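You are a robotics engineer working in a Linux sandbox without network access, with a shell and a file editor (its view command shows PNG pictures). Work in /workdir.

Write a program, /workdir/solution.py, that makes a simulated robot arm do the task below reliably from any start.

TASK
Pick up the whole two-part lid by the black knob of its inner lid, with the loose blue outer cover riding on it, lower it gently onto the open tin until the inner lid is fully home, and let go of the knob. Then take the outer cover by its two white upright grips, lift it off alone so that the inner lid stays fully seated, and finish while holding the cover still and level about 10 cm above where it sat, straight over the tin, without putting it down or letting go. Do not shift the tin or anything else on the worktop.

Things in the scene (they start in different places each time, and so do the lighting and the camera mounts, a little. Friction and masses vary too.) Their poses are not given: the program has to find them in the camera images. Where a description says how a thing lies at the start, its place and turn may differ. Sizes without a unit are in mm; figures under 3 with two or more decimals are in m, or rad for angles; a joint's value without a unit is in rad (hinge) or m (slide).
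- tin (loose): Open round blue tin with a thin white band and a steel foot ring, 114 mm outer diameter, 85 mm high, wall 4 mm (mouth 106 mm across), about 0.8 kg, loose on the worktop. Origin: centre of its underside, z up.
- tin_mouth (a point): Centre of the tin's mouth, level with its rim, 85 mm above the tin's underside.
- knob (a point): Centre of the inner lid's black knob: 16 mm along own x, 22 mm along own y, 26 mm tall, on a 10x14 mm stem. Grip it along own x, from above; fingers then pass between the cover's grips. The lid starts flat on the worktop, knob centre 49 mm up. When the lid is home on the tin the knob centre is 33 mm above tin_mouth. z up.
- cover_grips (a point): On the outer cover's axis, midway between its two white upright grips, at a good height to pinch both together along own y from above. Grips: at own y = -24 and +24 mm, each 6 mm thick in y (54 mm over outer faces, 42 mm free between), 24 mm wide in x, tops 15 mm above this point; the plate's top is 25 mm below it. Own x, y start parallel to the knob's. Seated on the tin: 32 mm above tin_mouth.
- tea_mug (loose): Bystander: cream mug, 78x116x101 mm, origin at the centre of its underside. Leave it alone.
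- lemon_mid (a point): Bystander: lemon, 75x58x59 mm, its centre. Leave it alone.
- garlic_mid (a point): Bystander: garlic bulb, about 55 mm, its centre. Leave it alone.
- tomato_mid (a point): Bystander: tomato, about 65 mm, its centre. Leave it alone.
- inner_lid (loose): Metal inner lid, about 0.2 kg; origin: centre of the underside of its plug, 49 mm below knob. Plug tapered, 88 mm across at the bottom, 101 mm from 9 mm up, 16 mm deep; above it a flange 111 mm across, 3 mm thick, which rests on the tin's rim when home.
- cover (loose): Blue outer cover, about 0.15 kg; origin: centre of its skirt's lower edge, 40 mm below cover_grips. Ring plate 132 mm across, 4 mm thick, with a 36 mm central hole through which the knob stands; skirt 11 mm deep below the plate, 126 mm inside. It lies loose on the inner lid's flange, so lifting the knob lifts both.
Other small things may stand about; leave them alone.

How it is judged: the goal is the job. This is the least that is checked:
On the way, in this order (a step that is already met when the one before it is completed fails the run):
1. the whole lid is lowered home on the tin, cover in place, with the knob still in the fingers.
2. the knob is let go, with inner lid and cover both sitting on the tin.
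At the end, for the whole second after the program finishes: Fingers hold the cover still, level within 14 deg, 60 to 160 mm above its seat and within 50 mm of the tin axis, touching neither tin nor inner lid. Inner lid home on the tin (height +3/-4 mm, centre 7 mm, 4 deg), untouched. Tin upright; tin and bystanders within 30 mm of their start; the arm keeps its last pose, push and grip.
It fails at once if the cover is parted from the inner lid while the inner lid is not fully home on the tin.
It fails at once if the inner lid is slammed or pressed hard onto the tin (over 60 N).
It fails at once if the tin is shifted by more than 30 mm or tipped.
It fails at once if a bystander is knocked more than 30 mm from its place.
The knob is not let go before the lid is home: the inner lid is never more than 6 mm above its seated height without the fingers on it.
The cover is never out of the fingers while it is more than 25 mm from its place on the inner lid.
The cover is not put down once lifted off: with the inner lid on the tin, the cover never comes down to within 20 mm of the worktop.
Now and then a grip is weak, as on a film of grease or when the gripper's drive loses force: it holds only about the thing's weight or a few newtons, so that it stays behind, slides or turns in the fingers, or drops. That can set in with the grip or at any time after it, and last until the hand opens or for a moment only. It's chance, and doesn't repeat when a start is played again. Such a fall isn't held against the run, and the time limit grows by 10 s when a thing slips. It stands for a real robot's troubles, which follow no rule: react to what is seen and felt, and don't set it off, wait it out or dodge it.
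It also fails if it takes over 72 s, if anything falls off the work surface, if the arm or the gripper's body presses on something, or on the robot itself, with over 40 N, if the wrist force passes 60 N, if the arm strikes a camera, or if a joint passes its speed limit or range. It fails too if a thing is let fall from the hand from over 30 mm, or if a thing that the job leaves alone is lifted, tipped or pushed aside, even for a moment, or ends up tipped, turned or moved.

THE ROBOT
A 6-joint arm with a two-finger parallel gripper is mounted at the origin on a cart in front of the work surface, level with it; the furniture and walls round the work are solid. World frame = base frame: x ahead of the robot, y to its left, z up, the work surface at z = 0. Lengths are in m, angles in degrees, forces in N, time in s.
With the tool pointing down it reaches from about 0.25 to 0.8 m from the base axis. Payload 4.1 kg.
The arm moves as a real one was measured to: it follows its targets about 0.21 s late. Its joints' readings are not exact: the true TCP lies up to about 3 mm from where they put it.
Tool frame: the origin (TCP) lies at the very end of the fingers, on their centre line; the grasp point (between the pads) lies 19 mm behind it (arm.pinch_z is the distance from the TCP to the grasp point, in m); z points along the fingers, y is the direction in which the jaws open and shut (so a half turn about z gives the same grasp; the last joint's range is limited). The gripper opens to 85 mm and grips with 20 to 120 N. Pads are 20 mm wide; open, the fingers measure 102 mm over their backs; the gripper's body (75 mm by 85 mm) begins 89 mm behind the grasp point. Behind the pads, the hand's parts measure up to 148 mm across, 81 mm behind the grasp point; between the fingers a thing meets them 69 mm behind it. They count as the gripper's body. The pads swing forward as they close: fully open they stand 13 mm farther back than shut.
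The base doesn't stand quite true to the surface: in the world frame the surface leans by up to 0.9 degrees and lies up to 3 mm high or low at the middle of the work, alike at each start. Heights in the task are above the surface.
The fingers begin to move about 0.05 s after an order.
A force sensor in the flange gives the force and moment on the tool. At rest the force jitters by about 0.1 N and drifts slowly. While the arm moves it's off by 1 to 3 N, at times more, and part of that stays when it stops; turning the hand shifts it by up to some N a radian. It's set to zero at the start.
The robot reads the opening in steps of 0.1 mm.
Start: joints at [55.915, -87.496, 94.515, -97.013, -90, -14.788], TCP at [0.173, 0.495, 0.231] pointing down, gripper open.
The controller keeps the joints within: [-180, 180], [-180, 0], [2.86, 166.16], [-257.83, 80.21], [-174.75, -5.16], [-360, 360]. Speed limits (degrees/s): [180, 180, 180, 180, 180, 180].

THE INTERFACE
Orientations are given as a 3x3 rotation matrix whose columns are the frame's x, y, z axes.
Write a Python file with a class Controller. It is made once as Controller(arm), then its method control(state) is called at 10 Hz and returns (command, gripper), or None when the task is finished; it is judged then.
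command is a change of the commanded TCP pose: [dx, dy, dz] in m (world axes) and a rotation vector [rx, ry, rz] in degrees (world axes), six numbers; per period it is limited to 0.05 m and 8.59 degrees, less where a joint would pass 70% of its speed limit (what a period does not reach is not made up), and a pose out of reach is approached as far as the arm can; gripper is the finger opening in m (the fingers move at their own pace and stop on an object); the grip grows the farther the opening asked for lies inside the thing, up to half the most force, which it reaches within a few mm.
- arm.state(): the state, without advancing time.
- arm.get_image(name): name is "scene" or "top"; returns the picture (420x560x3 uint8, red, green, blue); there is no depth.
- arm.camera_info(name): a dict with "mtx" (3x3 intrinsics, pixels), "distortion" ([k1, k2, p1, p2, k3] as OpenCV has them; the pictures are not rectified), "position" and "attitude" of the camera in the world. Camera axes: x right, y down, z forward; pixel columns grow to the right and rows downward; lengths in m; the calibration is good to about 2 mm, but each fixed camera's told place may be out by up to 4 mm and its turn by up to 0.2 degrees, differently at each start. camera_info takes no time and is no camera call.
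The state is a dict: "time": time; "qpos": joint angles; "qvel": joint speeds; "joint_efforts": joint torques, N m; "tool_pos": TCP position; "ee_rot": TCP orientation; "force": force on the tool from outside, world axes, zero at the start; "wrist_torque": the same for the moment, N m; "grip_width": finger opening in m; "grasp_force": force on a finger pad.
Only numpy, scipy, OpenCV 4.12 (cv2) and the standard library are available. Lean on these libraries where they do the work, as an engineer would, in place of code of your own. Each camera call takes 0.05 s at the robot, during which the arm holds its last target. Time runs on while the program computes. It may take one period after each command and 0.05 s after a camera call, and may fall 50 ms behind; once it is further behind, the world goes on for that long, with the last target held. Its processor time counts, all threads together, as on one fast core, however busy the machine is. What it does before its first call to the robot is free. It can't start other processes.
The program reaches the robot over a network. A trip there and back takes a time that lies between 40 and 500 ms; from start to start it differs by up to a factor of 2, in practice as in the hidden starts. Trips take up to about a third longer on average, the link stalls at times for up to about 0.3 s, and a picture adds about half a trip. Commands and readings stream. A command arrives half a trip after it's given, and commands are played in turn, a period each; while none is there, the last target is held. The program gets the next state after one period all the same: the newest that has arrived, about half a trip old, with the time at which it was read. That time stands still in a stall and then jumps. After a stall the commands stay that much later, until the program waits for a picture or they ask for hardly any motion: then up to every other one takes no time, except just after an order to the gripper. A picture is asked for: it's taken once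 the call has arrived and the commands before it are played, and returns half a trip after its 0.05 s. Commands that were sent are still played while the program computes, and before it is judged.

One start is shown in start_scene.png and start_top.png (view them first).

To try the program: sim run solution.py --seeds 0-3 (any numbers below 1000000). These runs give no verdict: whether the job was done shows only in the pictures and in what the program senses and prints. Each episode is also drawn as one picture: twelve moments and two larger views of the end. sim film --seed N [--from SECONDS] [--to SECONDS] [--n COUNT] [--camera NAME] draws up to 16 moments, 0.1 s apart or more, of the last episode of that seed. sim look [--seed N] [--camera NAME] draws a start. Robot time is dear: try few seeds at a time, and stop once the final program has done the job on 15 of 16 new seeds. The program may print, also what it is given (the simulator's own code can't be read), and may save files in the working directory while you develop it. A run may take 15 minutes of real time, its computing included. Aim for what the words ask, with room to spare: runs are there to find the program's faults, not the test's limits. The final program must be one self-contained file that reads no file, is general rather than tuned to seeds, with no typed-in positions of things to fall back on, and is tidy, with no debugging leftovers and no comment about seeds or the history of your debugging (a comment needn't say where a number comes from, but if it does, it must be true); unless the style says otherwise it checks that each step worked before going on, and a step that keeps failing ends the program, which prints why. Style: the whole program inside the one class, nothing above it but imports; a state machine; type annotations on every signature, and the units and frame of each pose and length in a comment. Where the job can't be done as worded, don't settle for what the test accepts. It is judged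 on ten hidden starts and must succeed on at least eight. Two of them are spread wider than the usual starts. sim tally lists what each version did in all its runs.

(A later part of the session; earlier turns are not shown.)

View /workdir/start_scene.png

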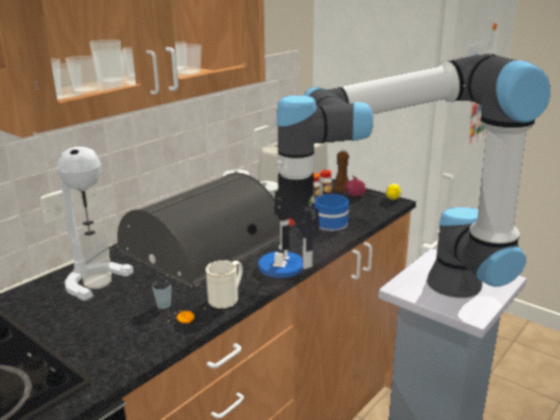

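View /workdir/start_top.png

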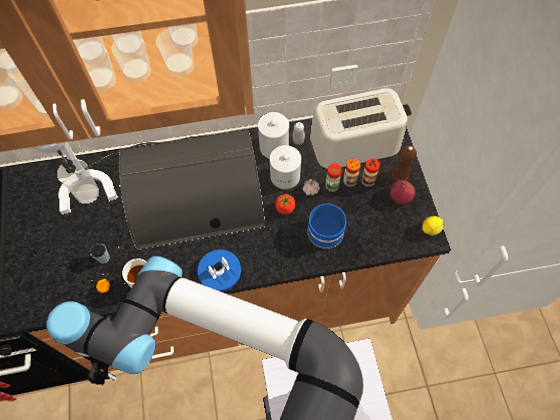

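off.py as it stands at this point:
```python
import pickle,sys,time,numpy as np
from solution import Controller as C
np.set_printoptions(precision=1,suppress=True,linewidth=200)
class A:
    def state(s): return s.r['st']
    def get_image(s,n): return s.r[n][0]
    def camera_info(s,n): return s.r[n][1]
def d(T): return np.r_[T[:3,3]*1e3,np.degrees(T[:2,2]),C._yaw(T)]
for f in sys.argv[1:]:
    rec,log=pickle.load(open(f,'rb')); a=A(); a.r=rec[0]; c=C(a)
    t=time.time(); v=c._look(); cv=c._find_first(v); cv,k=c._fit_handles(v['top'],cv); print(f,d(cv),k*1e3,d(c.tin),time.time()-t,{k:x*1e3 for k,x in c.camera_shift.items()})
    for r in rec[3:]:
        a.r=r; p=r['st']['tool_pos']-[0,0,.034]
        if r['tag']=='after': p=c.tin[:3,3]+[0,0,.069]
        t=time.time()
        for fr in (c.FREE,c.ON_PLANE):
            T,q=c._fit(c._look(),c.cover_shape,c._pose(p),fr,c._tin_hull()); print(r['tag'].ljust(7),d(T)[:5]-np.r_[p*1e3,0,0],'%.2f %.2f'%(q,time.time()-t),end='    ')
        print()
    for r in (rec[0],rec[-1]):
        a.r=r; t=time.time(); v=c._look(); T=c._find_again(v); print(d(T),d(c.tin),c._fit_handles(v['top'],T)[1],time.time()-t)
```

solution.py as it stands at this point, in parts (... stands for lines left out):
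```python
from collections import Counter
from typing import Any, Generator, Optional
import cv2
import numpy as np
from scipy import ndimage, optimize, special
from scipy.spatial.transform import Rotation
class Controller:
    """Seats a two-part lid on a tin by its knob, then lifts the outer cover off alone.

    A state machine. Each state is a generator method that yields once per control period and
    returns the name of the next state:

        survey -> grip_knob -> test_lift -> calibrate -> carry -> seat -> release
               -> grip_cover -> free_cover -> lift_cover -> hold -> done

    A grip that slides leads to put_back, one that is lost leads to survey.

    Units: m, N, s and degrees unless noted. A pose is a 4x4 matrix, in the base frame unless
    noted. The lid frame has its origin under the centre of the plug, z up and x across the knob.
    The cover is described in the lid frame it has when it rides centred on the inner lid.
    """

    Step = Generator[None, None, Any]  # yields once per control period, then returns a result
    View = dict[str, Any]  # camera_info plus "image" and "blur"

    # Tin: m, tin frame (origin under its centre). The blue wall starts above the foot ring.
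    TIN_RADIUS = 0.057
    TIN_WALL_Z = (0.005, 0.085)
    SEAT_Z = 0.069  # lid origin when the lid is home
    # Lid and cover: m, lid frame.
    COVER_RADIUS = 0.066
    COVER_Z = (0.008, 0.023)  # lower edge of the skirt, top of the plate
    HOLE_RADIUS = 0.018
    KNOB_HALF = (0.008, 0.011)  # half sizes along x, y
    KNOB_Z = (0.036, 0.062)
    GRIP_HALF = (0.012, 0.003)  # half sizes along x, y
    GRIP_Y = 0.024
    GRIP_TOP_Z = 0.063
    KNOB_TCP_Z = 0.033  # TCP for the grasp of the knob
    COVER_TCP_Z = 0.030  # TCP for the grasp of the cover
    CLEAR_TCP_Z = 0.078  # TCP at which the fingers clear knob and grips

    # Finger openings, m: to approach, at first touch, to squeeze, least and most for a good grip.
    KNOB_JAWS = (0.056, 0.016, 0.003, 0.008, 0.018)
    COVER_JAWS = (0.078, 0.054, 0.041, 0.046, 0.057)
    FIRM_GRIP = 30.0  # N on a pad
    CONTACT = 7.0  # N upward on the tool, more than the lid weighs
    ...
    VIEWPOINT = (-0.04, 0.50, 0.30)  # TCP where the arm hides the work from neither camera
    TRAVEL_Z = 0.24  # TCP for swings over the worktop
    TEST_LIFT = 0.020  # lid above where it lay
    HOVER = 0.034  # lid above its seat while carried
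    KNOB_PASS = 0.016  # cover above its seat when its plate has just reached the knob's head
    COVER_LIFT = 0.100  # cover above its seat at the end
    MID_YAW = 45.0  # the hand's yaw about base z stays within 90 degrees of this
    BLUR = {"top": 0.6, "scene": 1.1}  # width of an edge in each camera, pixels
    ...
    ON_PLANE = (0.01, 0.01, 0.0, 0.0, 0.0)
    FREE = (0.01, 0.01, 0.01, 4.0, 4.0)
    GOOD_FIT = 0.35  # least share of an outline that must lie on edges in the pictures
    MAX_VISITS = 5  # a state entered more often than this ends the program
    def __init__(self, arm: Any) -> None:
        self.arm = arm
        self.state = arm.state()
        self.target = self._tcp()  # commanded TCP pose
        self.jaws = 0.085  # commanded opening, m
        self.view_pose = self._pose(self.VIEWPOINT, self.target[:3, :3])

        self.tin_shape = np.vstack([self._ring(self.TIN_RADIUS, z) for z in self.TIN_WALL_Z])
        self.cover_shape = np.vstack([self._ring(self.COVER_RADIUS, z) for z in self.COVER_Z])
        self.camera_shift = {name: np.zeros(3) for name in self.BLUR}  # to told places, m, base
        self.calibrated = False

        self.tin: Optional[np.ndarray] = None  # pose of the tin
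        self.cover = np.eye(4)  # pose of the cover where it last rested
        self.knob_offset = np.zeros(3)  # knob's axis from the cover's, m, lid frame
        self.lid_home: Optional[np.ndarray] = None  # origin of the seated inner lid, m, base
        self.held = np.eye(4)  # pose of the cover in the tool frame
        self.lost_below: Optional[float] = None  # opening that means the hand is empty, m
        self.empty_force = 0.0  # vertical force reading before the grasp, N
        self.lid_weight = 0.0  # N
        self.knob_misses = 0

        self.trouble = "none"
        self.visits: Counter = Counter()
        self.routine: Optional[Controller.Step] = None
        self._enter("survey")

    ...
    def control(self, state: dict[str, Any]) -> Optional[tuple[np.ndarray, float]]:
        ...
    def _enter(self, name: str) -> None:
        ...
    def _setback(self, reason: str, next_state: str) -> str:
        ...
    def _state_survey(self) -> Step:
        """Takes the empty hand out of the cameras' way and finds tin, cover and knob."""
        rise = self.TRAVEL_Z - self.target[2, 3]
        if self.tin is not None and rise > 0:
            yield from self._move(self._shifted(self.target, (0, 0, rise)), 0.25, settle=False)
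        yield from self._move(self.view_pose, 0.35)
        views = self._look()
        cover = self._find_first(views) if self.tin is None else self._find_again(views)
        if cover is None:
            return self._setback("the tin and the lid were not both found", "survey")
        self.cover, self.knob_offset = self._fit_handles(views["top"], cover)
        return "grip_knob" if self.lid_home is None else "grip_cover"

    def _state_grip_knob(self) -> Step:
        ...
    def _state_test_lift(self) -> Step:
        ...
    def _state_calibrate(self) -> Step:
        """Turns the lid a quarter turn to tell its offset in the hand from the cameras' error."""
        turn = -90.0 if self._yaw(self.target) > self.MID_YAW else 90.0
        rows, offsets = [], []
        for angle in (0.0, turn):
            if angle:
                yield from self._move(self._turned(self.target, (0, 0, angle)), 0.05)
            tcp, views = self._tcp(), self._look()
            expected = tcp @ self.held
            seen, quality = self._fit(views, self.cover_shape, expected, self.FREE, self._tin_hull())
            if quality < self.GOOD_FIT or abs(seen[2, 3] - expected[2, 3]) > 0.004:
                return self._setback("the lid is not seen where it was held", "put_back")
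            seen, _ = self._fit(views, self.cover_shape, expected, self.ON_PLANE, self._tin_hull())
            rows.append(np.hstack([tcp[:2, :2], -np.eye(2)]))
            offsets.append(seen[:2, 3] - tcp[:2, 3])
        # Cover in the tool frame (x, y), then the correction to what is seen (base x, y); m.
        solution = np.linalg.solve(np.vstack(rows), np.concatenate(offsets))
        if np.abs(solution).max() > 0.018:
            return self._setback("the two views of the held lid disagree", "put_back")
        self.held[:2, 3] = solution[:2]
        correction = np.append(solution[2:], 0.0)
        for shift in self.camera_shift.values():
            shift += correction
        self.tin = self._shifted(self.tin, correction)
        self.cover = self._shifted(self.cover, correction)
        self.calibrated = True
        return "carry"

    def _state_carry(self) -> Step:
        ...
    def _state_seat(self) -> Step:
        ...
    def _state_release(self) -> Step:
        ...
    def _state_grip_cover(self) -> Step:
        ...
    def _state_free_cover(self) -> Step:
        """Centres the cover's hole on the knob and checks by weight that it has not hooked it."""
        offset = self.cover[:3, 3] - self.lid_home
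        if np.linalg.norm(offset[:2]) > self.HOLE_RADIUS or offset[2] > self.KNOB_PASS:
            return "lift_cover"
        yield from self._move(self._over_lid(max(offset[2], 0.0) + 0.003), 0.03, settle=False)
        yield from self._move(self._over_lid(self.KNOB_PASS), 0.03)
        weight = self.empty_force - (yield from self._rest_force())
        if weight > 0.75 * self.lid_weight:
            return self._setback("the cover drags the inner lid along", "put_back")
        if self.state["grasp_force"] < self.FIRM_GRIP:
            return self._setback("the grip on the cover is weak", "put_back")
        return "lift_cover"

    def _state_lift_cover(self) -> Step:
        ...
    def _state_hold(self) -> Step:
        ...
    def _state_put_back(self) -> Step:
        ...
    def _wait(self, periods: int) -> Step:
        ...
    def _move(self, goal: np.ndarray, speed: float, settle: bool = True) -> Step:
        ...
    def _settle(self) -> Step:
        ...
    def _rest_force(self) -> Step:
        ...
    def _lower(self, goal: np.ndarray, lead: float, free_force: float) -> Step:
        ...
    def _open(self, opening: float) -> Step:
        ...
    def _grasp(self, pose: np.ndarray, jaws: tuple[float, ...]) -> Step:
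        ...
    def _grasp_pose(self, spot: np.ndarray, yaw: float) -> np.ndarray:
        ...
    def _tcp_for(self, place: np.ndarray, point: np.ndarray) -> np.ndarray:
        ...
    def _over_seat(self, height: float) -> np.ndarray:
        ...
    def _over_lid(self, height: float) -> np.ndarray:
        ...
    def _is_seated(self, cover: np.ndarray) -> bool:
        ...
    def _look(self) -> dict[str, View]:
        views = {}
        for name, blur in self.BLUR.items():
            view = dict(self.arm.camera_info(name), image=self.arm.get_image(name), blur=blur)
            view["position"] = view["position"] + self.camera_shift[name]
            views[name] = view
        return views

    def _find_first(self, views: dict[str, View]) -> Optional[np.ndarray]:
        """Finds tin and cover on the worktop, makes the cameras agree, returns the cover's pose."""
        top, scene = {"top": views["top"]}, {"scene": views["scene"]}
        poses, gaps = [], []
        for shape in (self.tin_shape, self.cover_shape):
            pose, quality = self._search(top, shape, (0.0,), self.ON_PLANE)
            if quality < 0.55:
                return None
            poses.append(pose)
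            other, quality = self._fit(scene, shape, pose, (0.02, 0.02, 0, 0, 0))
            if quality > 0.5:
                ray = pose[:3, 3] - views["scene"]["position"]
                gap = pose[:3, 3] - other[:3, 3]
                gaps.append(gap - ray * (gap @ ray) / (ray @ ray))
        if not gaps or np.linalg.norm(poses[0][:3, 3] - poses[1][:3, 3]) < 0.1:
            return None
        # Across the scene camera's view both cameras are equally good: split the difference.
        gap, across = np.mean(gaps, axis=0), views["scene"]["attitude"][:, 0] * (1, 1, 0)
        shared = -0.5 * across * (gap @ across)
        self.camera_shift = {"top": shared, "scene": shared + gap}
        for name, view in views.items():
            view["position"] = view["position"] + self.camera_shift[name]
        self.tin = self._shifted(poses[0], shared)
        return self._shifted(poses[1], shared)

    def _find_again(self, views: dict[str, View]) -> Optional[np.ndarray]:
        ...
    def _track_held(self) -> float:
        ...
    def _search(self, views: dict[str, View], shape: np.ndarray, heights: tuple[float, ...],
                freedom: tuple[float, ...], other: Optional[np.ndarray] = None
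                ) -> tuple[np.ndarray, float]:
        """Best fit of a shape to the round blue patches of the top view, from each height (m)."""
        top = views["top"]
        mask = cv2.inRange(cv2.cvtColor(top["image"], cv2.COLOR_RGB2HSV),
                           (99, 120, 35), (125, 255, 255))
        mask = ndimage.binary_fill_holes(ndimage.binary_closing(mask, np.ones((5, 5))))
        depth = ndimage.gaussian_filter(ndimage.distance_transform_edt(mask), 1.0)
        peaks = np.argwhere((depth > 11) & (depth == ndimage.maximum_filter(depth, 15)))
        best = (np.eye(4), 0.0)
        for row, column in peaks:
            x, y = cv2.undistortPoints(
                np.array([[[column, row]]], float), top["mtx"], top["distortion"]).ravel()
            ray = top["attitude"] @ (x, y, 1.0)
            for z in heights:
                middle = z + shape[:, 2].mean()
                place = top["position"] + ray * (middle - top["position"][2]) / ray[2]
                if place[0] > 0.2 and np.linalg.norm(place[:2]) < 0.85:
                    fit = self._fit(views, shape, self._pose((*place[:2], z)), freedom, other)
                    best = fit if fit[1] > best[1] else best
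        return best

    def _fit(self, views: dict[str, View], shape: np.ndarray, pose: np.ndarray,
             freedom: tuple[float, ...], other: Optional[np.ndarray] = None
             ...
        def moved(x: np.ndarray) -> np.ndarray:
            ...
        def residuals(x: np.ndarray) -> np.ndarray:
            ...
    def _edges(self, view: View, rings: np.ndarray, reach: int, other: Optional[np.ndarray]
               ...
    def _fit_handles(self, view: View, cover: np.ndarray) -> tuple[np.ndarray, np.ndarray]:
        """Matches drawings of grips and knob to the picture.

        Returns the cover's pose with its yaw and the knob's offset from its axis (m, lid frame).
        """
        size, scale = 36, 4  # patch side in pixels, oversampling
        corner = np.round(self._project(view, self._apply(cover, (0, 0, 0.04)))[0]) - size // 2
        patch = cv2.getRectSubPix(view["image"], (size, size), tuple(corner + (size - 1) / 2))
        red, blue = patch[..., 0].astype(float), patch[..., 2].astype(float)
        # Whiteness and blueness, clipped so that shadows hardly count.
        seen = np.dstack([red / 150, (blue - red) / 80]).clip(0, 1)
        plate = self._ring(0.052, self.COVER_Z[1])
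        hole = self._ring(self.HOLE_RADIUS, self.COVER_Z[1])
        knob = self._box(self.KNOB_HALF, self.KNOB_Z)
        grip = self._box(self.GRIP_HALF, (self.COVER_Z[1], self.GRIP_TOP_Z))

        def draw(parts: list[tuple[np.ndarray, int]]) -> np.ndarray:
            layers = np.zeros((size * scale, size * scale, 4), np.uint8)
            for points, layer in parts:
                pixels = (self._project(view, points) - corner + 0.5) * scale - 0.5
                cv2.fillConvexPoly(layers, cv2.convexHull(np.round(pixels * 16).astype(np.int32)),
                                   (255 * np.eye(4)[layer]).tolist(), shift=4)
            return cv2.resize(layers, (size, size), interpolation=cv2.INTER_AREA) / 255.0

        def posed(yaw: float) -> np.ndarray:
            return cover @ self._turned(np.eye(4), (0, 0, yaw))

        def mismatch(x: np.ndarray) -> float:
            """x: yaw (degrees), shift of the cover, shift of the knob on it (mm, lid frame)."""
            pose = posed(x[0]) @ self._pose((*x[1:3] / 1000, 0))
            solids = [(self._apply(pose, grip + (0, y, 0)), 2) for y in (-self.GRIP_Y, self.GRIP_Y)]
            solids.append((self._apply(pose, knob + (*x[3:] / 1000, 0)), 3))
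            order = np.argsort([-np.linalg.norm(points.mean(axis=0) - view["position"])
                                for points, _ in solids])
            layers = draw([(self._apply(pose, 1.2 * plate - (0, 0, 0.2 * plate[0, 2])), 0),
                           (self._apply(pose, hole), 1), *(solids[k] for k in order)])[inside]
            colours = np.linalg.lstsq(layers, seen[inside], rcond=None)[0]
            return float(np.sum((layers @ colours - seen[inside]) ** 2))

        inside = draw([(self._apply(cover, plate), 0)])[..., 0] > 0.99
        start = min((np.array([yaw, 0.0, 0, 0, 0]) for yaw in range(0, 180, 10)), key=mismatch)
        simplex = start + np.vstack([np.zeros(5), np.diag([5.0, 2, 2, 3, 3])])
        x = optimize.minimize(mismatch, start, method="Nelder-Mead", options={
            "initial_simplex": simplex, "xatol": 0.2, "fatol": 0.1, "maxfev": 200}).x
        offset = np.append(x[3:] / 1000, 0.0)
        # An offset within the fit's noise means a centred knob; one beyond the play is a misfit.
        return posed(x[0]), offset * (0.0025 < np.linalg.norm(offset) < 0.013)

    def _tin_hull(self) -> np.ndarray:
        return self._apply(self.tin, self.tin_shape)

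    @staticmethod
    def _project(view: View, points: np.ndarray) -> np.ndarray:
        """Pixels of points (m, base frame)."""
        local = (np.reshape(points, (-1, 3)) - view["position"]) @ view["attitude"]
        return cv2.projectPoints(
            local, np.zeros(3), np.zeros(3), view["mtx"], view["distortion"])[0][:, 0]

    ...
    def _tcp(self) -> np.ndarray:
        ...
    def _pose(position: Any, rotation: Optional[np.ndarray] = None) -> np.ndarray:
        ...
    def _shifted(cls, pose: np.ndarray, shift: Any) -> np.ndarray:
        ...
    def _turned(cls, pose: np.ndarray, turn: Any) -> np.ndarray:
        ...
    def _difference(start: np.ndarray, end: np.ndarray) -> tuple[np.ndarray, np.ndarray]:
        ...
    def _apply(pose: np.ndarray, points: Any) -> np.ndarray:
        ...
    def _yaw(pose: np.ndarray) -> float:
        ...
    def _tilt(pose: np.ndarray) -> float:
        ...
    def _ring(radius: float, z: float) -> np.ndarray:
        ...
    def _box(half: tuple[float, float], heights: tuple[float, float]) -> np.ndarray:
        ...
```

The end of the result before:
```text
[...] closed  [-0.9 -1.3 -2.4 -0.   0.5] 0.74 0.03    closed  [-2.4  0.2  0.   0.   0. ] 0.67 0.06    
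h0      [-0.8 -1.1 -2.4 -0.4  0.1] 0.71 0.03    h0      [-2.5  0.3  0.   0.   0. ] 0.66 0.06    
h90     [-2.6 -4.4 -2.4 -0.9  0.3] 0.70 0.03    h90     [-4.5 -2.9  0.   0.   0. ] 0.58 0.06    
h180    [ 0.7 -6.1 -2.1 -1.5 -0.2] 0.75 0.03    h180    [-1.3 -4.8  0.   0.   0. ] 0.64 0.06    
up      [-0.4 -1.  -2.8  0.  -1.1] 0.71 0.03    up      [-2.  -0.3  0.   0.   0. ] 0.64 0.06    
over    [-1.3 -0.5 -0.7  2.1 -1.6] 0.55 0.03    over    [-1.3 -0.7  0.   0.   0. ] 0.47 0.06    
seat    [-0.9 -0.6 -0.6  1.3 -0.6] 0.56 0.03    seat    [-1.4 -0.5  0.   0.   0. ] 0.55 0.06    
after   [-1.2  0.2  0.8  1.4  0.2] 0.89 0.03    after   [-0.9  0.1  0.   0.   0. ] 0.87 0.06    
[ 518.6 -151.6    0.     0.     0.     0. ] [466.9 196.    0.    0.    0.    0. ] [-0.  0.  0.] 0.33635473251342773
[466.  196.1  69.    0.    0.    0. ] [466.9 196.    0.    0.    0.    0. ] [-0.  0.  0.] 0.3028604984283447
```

```bash
cd /workdir; python - <<'E'
import cv2,numpy as np
c=[(1,337,226),(3,219,261),(5,234,267),(7,250,266),(9,365,230),(11,357,215)]
cv2.imwrite('a.png',np.vstack([np.hstack([cv2.resize(cv2.imread(f'pics/look_{i}.png')[y-17:y+17,x-17:x+17],None,fx=14,fy=14,interpolation=cv2.INTER_CUBIC) for i,x,y in r]) for r in (c[:3],c[3:])]))
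E
```

View /workdir/a.png

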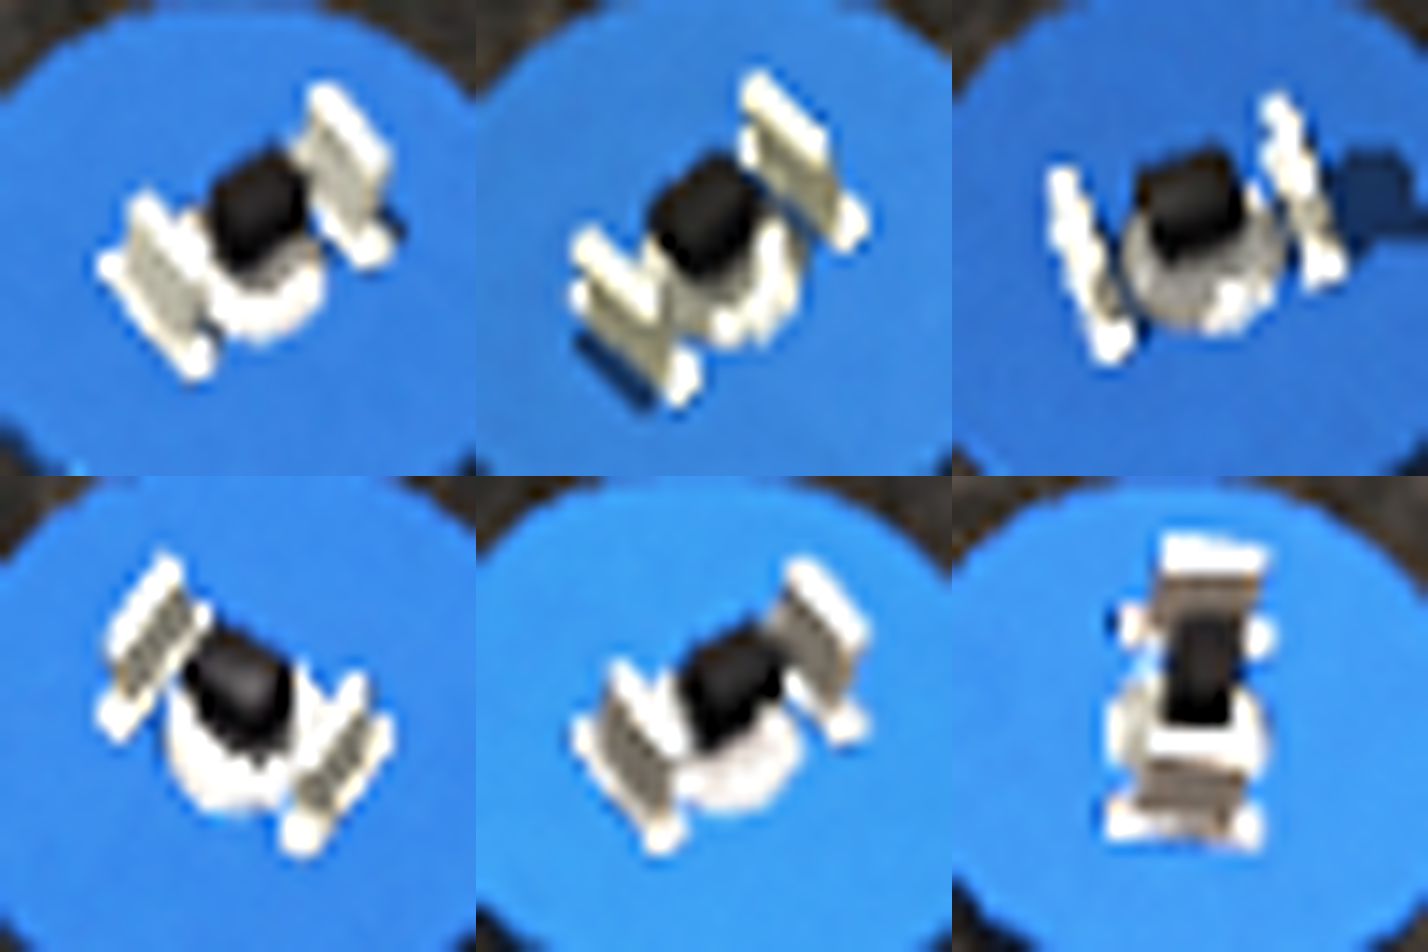

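```bash
cd /workdir; python - <<'E'
s=open('solution.py').read()
def rep(a,b):
    global s
    assert s.count(a)==1,a
    s=s.replace(a,b)
rep("(0.005, 0.085)","(0.008, 0.085)")
rep("(99, 120, 35)","(97, 120, 35)")
rep('plus "image" and "blur"','plus "image", "blur" and "anchors"')
rep("""    GRIP_TOP_Z = 0.063
""","""    GRIP_Z = (0.023, 0.063)
    FOOT_HALF = (0.018, 0.004)  # the low foot of each grip
    FOOT_Z = (0.023, 0.027)
""")
rep("""        self.camera_shift = {name: np.zeros(3) for name in self.BLUR}  # to told places, m, base
""","""        self.camera_shift = np.zeros(3)  # added to both cameras' told places, m, base axes
        # Per camera: places (m, base) and the further shift that makes it agree there with "top".
        self.anchors: dict[str, list] = {name: [] for name in self.BLUR}
""")
rep("""        for shift in self.camera_shift.values():
            shift += correction
""","""        self.camera_shift = self.camera_shift + correction
""")
rep("""            view["position"] = view["position"] + self.camera_shift[name]
            views[name]""","""            view["position"] = view["position"] + self.camera_shift
            view["anchors"] = self.anchors[name]
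            views[name]""")
rep("poses, gaps = [], []","poses, anchors = [], []")
rep("gaps.append(gap - ray * (gap @ ray) / (ray @ ray))","anchors.append((pose[:3, 3], gap - ray * (gap @ ray) / (ray @ ray)))")
rep("if not gaps or","if not anchors or")
rep("""        gap, across = np.mean(gaps, axis=0), views["scene"]["attitude"][:, 0] * (1, 1, 0)
        shared = -0.5 * across * (gap @ across)
        self.camera_shift = {"top": shared, "scene": shared + gap}
        for name, view in views.items():
            view["position"] = view["position"] + self.camera_shift[name]
        self.tin = self._shifted(poses[0], shared)
        return self._shifted(poses[1], shared)
""","""        across = views["scene"]["attitude"][:, 0] * (1, 1, 0)
        self.camera_shift = -0.5 * across * np.mean([gap @ across for _, gap in anchors])
        self.anchors["scene"] = anchors
        views["top"]["position"] = views["top"]["position"] + self.camera_shift
        self.tin = self._shifted(poses[0], self.camera_shift)
        return self._shifted(poses[1], self.camera_shift)
""")
rep("""        local = (np.reshape(points, (-1, 3)) - view["position"]) @ view["attitude"]
""","""        points, position = np.reshape(points, (-1, 3)), view["position"]
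        if view["anchors"]:
            places, shifts = np.transpose(view["anchors"], (1, 0, 2))
            distances = np.linalg.norm((places - points.mean(axis=0))[:, :2], axis=1)
            position = position + np.average(shifts, axis=0, weights=(distances + 0.01) ** -2)
        local = (points - position) @ view["attitude"]
""")
a=s.index("        plate = self._ring(0.052"); b=s.index("        def draw(")
s=s[:a]+"""        plate = self._ring(self.COVER_RADIUS, self.COVER_Z[1])
        hole = self._ring(self.HOLE_RADIUS, self.COVER_Z[1])
        knob = self._box(self.KNOB_HALF, self.KNOB_Z)
        grips, feet = ([self._box(*sizes) + (0, y, 0) for y in (-self.GRIP_Y, self.GRIP_Y)]
                       for sizes in ((self.GRIP_HALF, self.GRIP_Z), (self.FOOT_HALF, self.FOOT_Z)))

"""+s[b:]
a=s.index('            """x: yaw (degrees)'); b=s.index("        # An offset within")
s=s[:a]+'''            """x: yaw (degrees) and shift of the knob along x and y (mm, lid frame)."""
            pose = posed(x[0])
            flat = [(plate, 0), (hole, 1), *((foot, 2) for foot in feet)]
            tall = [(knob + (*x[1:] / 1000, 0), 3), *((grip, 2) for grip in grips)]
            far_first = np.argsort([
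                -np.linalg.norm(self._apply(pose, points.mean(axis=0)) - view["position"])
                for points, _ in tall])
            parts = flat + [tall[k] for k in far_first]
            layers = draw([(self._apply(pose, points), layer) for points, layer in parts])[inside]
            colours = np.linalg.lstsq(layers, seen[inside], rcond=None)[0]
            return float(np.sum((layers @ colours - seen[inside]) ** 2))

        inside = draw([(self._apply(cover, plate * (0.8, 0.8, 1)), 0)])[..., 0] > 0.99
        start = min((np.array([yaw, 0.0, 0.0]) for yaw in range(0, 180, 10)), key=mismatch)
        simplex = start + np.vstack([np.zeros(3), np.diag([5.0, 3.0, 3.0])])
        x = optimize.minimize(mismatch, start, method="Nelder-Mead", options={
            "initial_simplex": simplex, "xatol": 0.2, "fatol": 0.1, "maxfev": 120}).x
        offset = np.append(x[1:] / 1000, 0.0)
'''+s[b:]
open('solution.py','w').write(s)
E
sed -i 's/,{k:x\*1e3 for k,x in c.camera_shift.items()}//' off.py
sed 's/offset \* (0.0025 < .*/offset/' solution.py > soldbg.py; sed -i 's/from solution/from soldbg/; s/\[1\],time/[1]*1e3,time/' off.py; python off.py data/q*
```

```text
data/q133363.pkl [464.1 212.7   0.    0.    0.   30. ] [-2.1  0.4  0. ] [528.2 -58.9   0.    0.    0.    0. ] 0.18906950950622559
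closed  [ 0.  -0.1 -0.5  0.5  0.4] 0.71 0.04    closed  [-0.1  0.2  0.   0.   0. ] 0.71 0.07    
h0      [ 0.1 -0.1 -0.7  0.4  0.3] 0.71 0.03    h0      [-0.1  0.4  0.   0.   0. ] 0.71 0.06    
h90     [ 2.5  8.9 -0.8  0.1  0.6] 0.62 0.04    h90     [2.  9.5 0.  0.  0. ] 0.61 0.07    
h180    [-6.2 11.3 -0.9 -0.2  0.4] 0.73 0.04    h180    [-6.8 11.9  0.   0.   0. ] 0.74 0.07    
up      [-0.  -0.3 -0.6  1.2 -0.1] 0.68 0.03    up      [ 0.5 -0.3  0.   0.   0. ] 0.62 0.06    
over    [ 0.9  1.   1.2  0.5 -1.7] 0.62 0.03    over    [1.5 0.3 0.  0.  0. ] 0.61 0.06    
seat    [1.1 0.2 0.5 1.6 0.7] 0.54 0.03    seat    [1.1 0.4 0.  0.  0. ] 0.53 0.06    
after   [-0.1 -0.2  0.9  1.5  0.1] 0.83 0.03    after   [ 0.2 -0.3  0.   0.   0. ] 0.76 0.06    
[464.1 212.7   0.    0.    0.    0. ] [528.2 -58.9   0.    0.    0.    0. ] [-1.9 -0.9  0. ] 0.4113163948059082
[528.4 -59.3  69.    0.    0.    0. ] [528.2 -58.9   0.    0.    0.    0. ] [-1.   0.6  0. ] 0.2484903335571289
data/q135574.pkl [ 518.9 -151.9    0.     0.     0.    22.4] [-1.6  2.3  0. ] [466.3 195.7   0.    0.    0.    0. ] 0.19202446937561035
closed  [-1.5 -0.9 -0.7  0.   0.5] 0.74 0.03    closed  [-2.  -0.2  0.   0.   0. ] 0.72 0.06    
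h0      [-1.3 -0.7 -0.7 -0.4  0.1] 0.71 0.03    h0      [-2.  -0.1  0.   0.   0. ] 0.71 0.06    
h90     [-3.2 -3.9 -0.7 -0.9  0.3] 0.70 0.04    h90     [-4.2 -3.1  0.   0.   0. ] 0.70 0.07    
h180    [ 0.2 -5.6 -0.4 -1.5 -0.2] 0.75 0.03    h180    [-1.  -5.1  0.   0.   0. ] 0.70 0.07    
up      [-0.9 -0.5 -1.1  0.1 -1.2] 0.71 0.03    up      [-1.4 -0.5  0.   0.   0. ] 0.66 0.06    
over    [-1.5 -0.4  0.1  2.1 -1.7] 0.55 0.03    over    [-1.4 -0.6  0.   0.   0. ] 0.52 0.07    
seat    [-1.2 -0.5  0.2  1.4 -0.7] 0.56 0.03    seat    [-1.4 -0.5  0.   0.   0. ] 0.54 0.06    
after   [-0.9  0.6  1.7  1.5  0.2] 0.89 0.03    after   [-0.3  0.4  0.   0.   0. ] 0.85 0.06    
[ 518.9 -151.9    0.     0.     0.     0. ] [466.3 195.7   0.    0.    0.    0. ] [-1.8  3.4  0. ] 0.34813380241394043
[466.1 196.2  69.    0.    0.    0. ] [466.3 195.7   0.    0.    0.    0. ] [-3.1  0.5  0. ] 0.3004491329193115
```

```bash
cd /workdir; cat > off3.py <<'E'
exec(open('off.py').read().split('for f in')[0])
import cv2
from scipy import optimize
def H(c,view,cover,mode,show=None):
    size,scale=36,6
    corner=np.round(c._project(view,c._apply(cover,(0,0,.04)))[0])-size//2
    patch=cv2.getRectSubPix(view['image'],(size,size),tuple(corner+(size-1)/2)).astype(float)
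    r,b=patch[...,0],patch[...,2]
    seen={'rgb':patch/255,'R':r[...,None]/255,'clip':np.dstack([r/150,(b-r)/80]).clip(0,1),'lin':np.dstack([r,b-r])/255}[mode]
    def draw(parts):
        lay=np.zeros((size*scale,size*scale),np.uint8)
        for P,k in parts:
            px=(c._project(view,P)-corner+.5)*scale-.5
            cv2.fillConvexPoly(lay,cv2.convexHull(np.round(px*16).astype(np.int32)),k+1,shift=4)
        return np.dstack([cv2.resize((lay==k+1).astype(np.float32),(size,size),interpolation=cv2.INTER_AREA) for k in range(5)])
    inside=draw([(c._apply(cover,c._ring(.05,.023)),0)])[...,0]>.99
    def res(x,img=False):
        T=cover@c._turned(np.eye(4),(0,0,x[0])); parts=[(c._ring(.066,.023),0),(c._ring(.018,.023),1)]+[(c._box((.018,.004),(.023,.027))+(0,y,0),2) for y in(-.024,.024)]
        tall=[[(c._box((.008,.011),(.036,.062))+(x[1]*1e-3,x[2]*1e-3,0),3)]]+[[(c._box((.012,.003),(.027,.063))+(0,y,0),4),(c._box((.012,.003),(.063,.063))+(0,y,0),2)] for y in(-.024,.024)]
        tall.sort(key=lambda t:-np.linalg.norm(c._apply(T,t[0][0].mean(0))-view['position']))
        L=draw([(c._apply(T,P),k) for P,k in parts+sum(tall,[])])
        col=np.linalg.lstsq(L[inside],seen[inside],rcond=None)[0]
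        if img: return np.hstack([patch,L@np.linalg.lstsq(L[inside],patch[inside],rcond=None)[0]])
        return (L[inside]@col-seen[inside]).ravel()
    f=lambda x:np.sum(res(x)**2)
    s=min((np.array([y,0.,0]) for y in range(0,180,10)),key=f)
    o=optimize.minimize(f,s,method='Nelder-Mead',options=dict(initial_simplex=s+np.r_[np.zeros((1,3)),np.diag([5.,3,3])],xatol=.2,fatol=.02))
    if show is not None: show.append(res(o.x,True))
    return o.x,round(o.fun,1),o.nfev
ims=[]
for f in sys.argv[1:]:
    rec,log=pickle.load(open(f,'rb')); a=A(); a.r=rec[0]; c=C(a)
    v=c._look(); cv=c._find_first(v)
    print([H(c,v['top'],cv,m,ims if m=='rgb' else None) for m in('rgb','lin','clip')])
    a.r=rec[-1]; v=c._look(); cv=c._find_again(v)
    print([H(c,v['top'],cv,m,ims if m=='rgb' else None) for m in('rgb','lin','clip')])
cv2.imwrite('a.png',cv2.resize(np.vstack([np.hstack(ims[:2]),np.hstack(ims[2:])]).clip(0,255).astype(np.uint8)[...,::-1],None,fx=11,fy=11,interpolation=0))
E
python off3.py data/q*
```

View /workdir/a.png

```text
[(array([30.4, -0. , -0.6]), np.float64(28.0), 42), (array([30.4, -1. , -0.8]), np.float64(13.9), 54), (array([30.2, -2.1, -0.5]), np.float64(20.2), 50)]
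[(array([34.5, -0.5, -1.5]), np.float64(27.1), 56), (array([33.3, -0.1, -1.5]), np.float64(13.7), 57), (array([34. , -0.7,  0.7]), np.float64(20.9), 83)]
[(array([22.5, -1.8,  0.5]), np.float64(18.5), 94), (array([21.9, -1.8,  1.1]), np.float64(9.6), 65), (array([21.6, -1.9,  3. ]), np.float64(20.2), 61)]
[(array([20.6, -1.1, -1.3]), np.float64(27.1), 78), (array([21.7, -1.5, -1.2]), np.float64(13.6), 55), (array([20.7, -2.6,  0.1]), np.float64(23.7), 64)]
```

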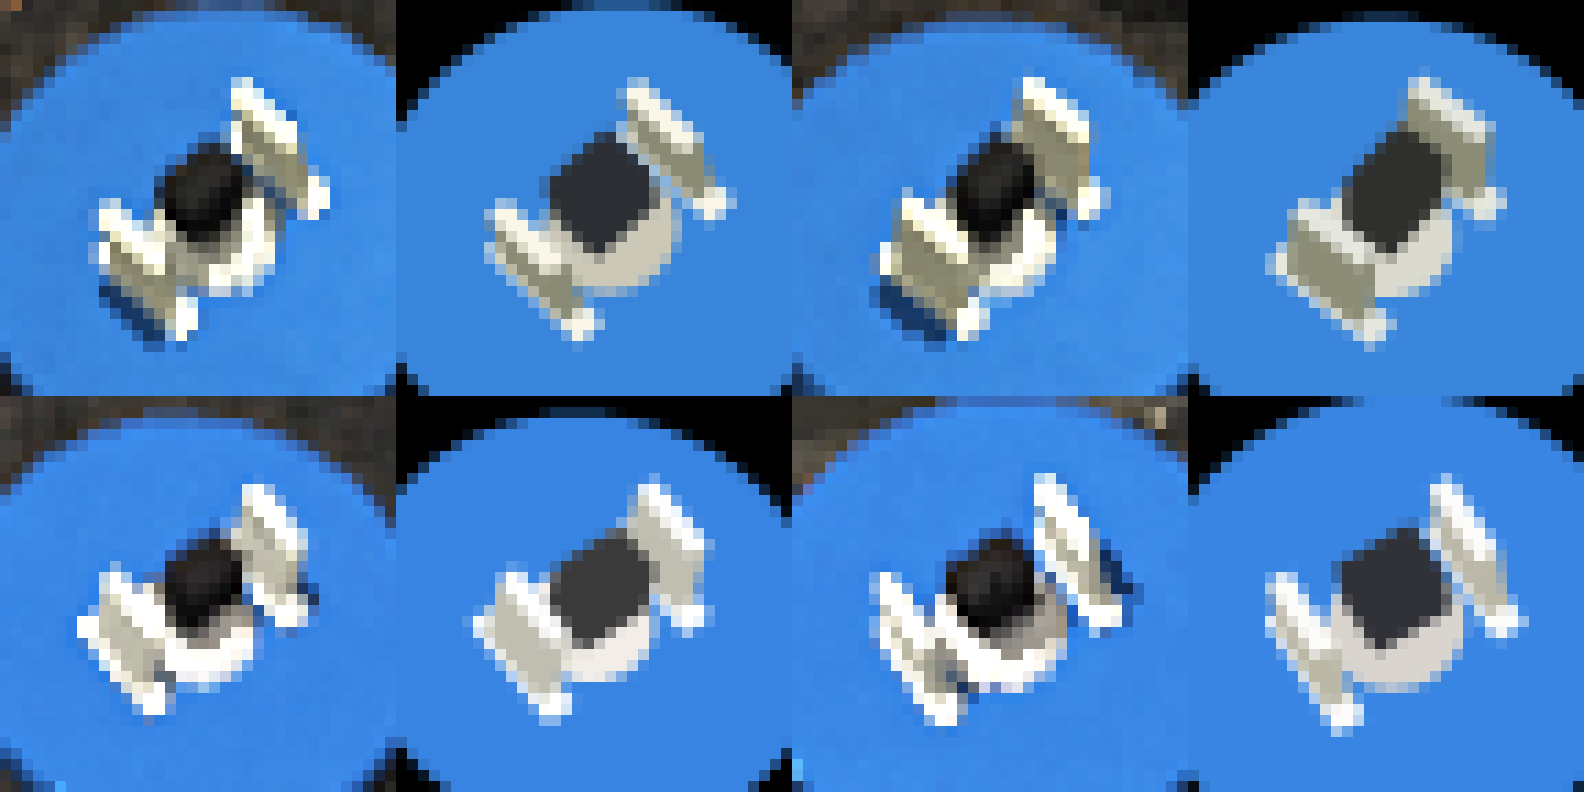

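```bash
cd /workdir; python - <<'E'
s=open('solution.py').read()
a=s.index("        size, scale = 36, 4"); b=s.index("    def _tin_hull")
s=s[:a]+'''        size, scale = 36, 6  # patch side in pixels, oversampling
        corner = np.round(self._project(view, self._apply(cover, (0, 0, 0.04)))[0]) - size // 2
        patch = cv2.getRectSubPix(view["image"], (size, size), tuple(corner + (size - 1) / 2)) / 255
        # Parts are (points in m, lid frame; paint). Paints: plate, metal, white top, side, knob.
        plate = self._ring(self.COVER_RADIUS, self.COVER_Z[1])
        flat, grips = [(plate, 1), (self._ring(self.HOLE_RADIUS, self.COVER_Z[1]), 2)], []
        for y in (-self.GRIP_Y, self.GRIP_Y):
            flat.append((self._box(self.FOOT_HALF, self.FOOT_Z) + (0, y, 0), 3))
            grip = self._box(self.GRIP_HALF, self.GRIP_Z) + (0, y, 0)
            grips.append([(grip, 4), (grip[1::2], 3)])
        knob = self._box(self.KNOB_HALF, self.KNOB_Z)

        def draw(pose: np.ndarray, parts: list[tuple[np.ndarray, int]]) -> np.ndarray:
            """Share of each pixel that each paint covers."""
            canvas = np.zeros((size * scale, size * scale), np.uint8)
            for points, paint in parts:
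                pixels = (self._project(view, self._apply(pose, points)) - corner + 0.5) * scale - 0.5
                outline = cv2.convexHull(np.round(pixels * 16).astype(np.int32))
                cv2.fillConvexPoly(canvas, outline, paint, shift=4)
            return np.dstack([cv2.resize(np.float32(canvas == paint), (size, size),
                                         interpolation=cv2.INTER_AREA) for paint in range(1, 6)])

        def posed(yaw: float) -> np.ndarray:
            return cover @ self._turned(np.eye(4), (0, 0, yaw))

        def mismatch(x: np.ndarray) -> float:
            """x: yaw (degrees) and shift of the knob along x and y (mm, lid frame)."""
            pose, tall = posed(x[0]), [[(knob + (*x[1:] / 1000, 0), 5)], *grips]
            middles = self._apply(pose, [solid[0][0].mean(axis=0) for solid in tall])
            far_first = np.argsort(-np.linalg.norm(middles - view["position"], axis=1))
            shares = draw(pose, flat + [part for k in far_first for part in tall[k]])[inside]
            colours = np.linalg.lstsq(shares, patch[inside], rcond=None)[0]
            return float(np.sum((shares @ colours - patch[inside]) ** 2))

        inside = draw(cover, [(plate * (0.75, 0.75, 1), 1)])[..., 0] > 0.99
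        start = min((np.array([yaw, 0.0, 0.0]) for yaw in range(0, 180, 10)), key=mismatch)
        simplex = start + np.vstack([np.zeros(3), np.diag([5.0, 3.0, 3.0])])
        x = optimize.minimize(mismatch, start, method="Nelder-Mead", options={
            "initial_simplex": simplex, "xatol": 0.2, "fatol": 0.02, "maxfev": 120}).x
        offset = np.append(x[1:] / 1000, 0.0)
        # An offset within the fit's noise means a centred knob; one beyond the play is a misfit.
        return posed(x[0]), offset * (0.003 < np.linalg.norm(offset) < 0.013)

'''+s[b:]
s=s.replace("GRIP_Z = (0.023, 0.063)","GRIP_Z = (0.027, 0.063)")
open('solution.py','w').write(s)
E
cat > wrap.txt <<'E'


import pickle
np.set_printoptions(precision=1,suppress=True,linewidth=200)
Base=Controller
def D(T): return np.r_[T[:3,3]*1e3,np.degrees(T[:2,2]),Base._yaw(T)]
class Controller(Base):
    def __init__(s,arm):
        s.rec=[]; s.log=[]; s.cur=None; s.t0=0; s.depth=0; s.inj=0
        s.n=int(abs(arm.camera_info('top')['position'][0])*1e6); s.line=[]
        super().__init__(arm)
    def _enter(s,name):
        s.cur=name; s.t0=s.state['time']; print('>%s %.1f'%(name,s.t0),'w%.1f g%.0f'%(s.state['grip_width']*1e3,s.state['grasp_force']), {'grip_knob':lambda:(D(s.cover),D(s.tin)[:2],s.knob_offset*1e3),'carry':lambda:(s.held[:3,3]*1e3,s.camera_shift*1e3,round(s.lid_weight,2)),'release':lambda:(D(s.cover)-D(s.tin),s.state['force'][2]-s.empty_force),'lift_cover':lambda:s.state['force'][2]-s.empty_force,'grip_cover':lambda:D(s.cover)}.get(name,str)())
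        super()._enter(name)
        if s.routine is None: pickle.dump((s.rec,s.log),open(f'/workdir/data/r{s.n}.pkl','wb')); print('file',s.n)
    def _look(s):
        v=super()._look(); s.rec.append((s.cur,s.state,v,s.tin,s.held.copy())); return v
    def _fit(s,views,shape,pose,fr,other=None):
        T,q=super()._fit(views,shape,pose,fr,other)
        if s.cur!='survey' and fr==s.FREE: print('    fit',(D(T)-D(pose))[:5],'%.2f'%q)
        return T,q
    def control(s,st):
        s.log.append((s.cur,st,s.target.copy(),s.jaws))
        r=super().control(st)
        if r is not None and INJECT:
            state,t,n,w=INJECT[s.n%len(INJECT)]
            if s.inj==0 and s.cur==state and st['time']-s.t0>t: s.inj=1; print('INJECT',state,t)
            if 0<s.inj<=n: s.inj+=1; r=(r[0],w)
        return r
E
(cat solution.py wrap.txt; echo "INJECT=[]") > dev.py; sim run dev.py --seeds 2-4
```

```text
seed 2: ran (45.55 s, 0.15 s of it while the program computed)
  peaks (forces smoothed over 0.04 s; joint_speed as a share of its limit): {'wrist_N': 11.72, 'joint_speed': 0.41}
  printed:
    >survey 0.0 w85.4 g0 
    >grip_knob 1.5 w85.0 g0 (array([446.5, 179.3,   0. ,   0. ,   0. ,   6.4]), array([ 503.8, -226.4]), array([-0., -0.,  0.]))
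    >test_lift 12.7 w13.3 g59 
    >calibrate 14.2 w13.2 g59 
        fit [ 3.4 -0.4 -1.6  0.2  0.1] 0.68
        fit [ 3.   1.8 -1.4 -0.2 -0.1] 0.64
    >carry 16.7 w13.2 g59 (array([-1.1, -0.9, 33. ]), array([-3.8, -2. ,  0. ]), 3.85)
    >seat 20.9 w13.2 g59 
        fit [ 2.3 -0.5 -0.5  0.1 -4.6] 0.45
        fit [ 2.4 -0.6 14.3  0.1 -4.5] 0.45
        fit [ 1.2 -0.  -1.9 -0.8  1.8] 0.40
    >release 26.4 w13.2 g60 (array([  0.4,  -0. ,  72. ,  -0.1,   0. , -83.6]), np.float64(6.42452850694126))
        fit [ 1.   1.  -4.7  0.1 -1.9] 0.53
    >grip_cover 28.2 w56.0 g0 [ 500.9 -228.    72.    -0.1    0.   -83.6]
    >free_cover 38.0 w51.4 g61 
    >lift_cover 39.7 w51.3 g63 -2.4079740402646252
    >hold 41.7 w51.3 g63 
        fit [ 0.1  0.8 -3.2  6.5 -0.1] 0.46
        fit [ 0.2  0.7 11.7  6.5 -0.2] 0.45
    42.1 s: the cover moved in the fingers; next: lift_cover
    >lift_cover 42.1 w51.3 g63 -2.3942798984487026
    >hold 43.3 w51.3 g63 
        fit [ 0.8  0.  -0.9 -1.6 -2.2] 0.41
        fit [ 0.9 -0.1 13.9 -1.3 -2. ] 0.44
    >done 44.2 w51.3 g63 
    Done at 44.2 s: lid home, cover held above the tin.
    file 148493
seed 3: ran (5.36 s)
  peaks (forces smoothed over 0.04 s; joint_speed as a share of its limit): {'wrist_N': 1.04, 'joint_speed': 0.18}
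  printed:
    >survey 0.0 w85.4 g0 
    1.5 s: the tin and the lid were not both found; next: survey
    >survey 1.5 w85.0 g0 
    2.0 s: the tin and the lid were not both found; next: survey
    >survey 2.0 w85.0 g0 
    2.6 s: the tin and the lid were not both found; next: survey
    >survey 2.6 w85.0 g0 
    3.2 s: the tin and the lid were not both found; next: survey
    >survey 3.2 w85.0 g0 
    3.8 s: the tin and the lid were not both found; next: survey
    >survey 3.8 w85.0 g0 
    Giving up at 3.8 s: the tin and the lid were not both found.
    file 133073
seed 4: ran (5.8 s)
  peaks (forces smoothed over 0.04 s; joint_speed as a share of its limit): {'wrist_N': 1.04, 'joint_speed': 0.18}
  printed:
    >survey 0.0 w85.4 g0 
    1.5 s: the tin and the lid were not both found; next: survey
    >survey 1.5 w85.0 g0 
    2.1 s: the tin and the lid were not both found; next: survey
    >survey 2.1 w85.0 g0 
    2.7 s: the tin and the lid were not both found; next: survey
    >survey 2.7 w85.0 g0 
    3.3 s: the tin and the lid were not both found; next: survey
    >survey 3.3 w85.0 g0 
    4.0 s: the tin and the lid were not both found; next: survey
    >survey 4.0 w85.0 g0 
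    Giving up at 4.0 s: the tin and the lid were not both found.
    file 131616
seed 2 drawn, picture: /workdir/pics/film_7_2.png
seed 3 drawn, picture: /workdir/pics/film_7_3.png
seed 4 drawn, picture: /workdir/pics/film_7_4.png
3 run
```

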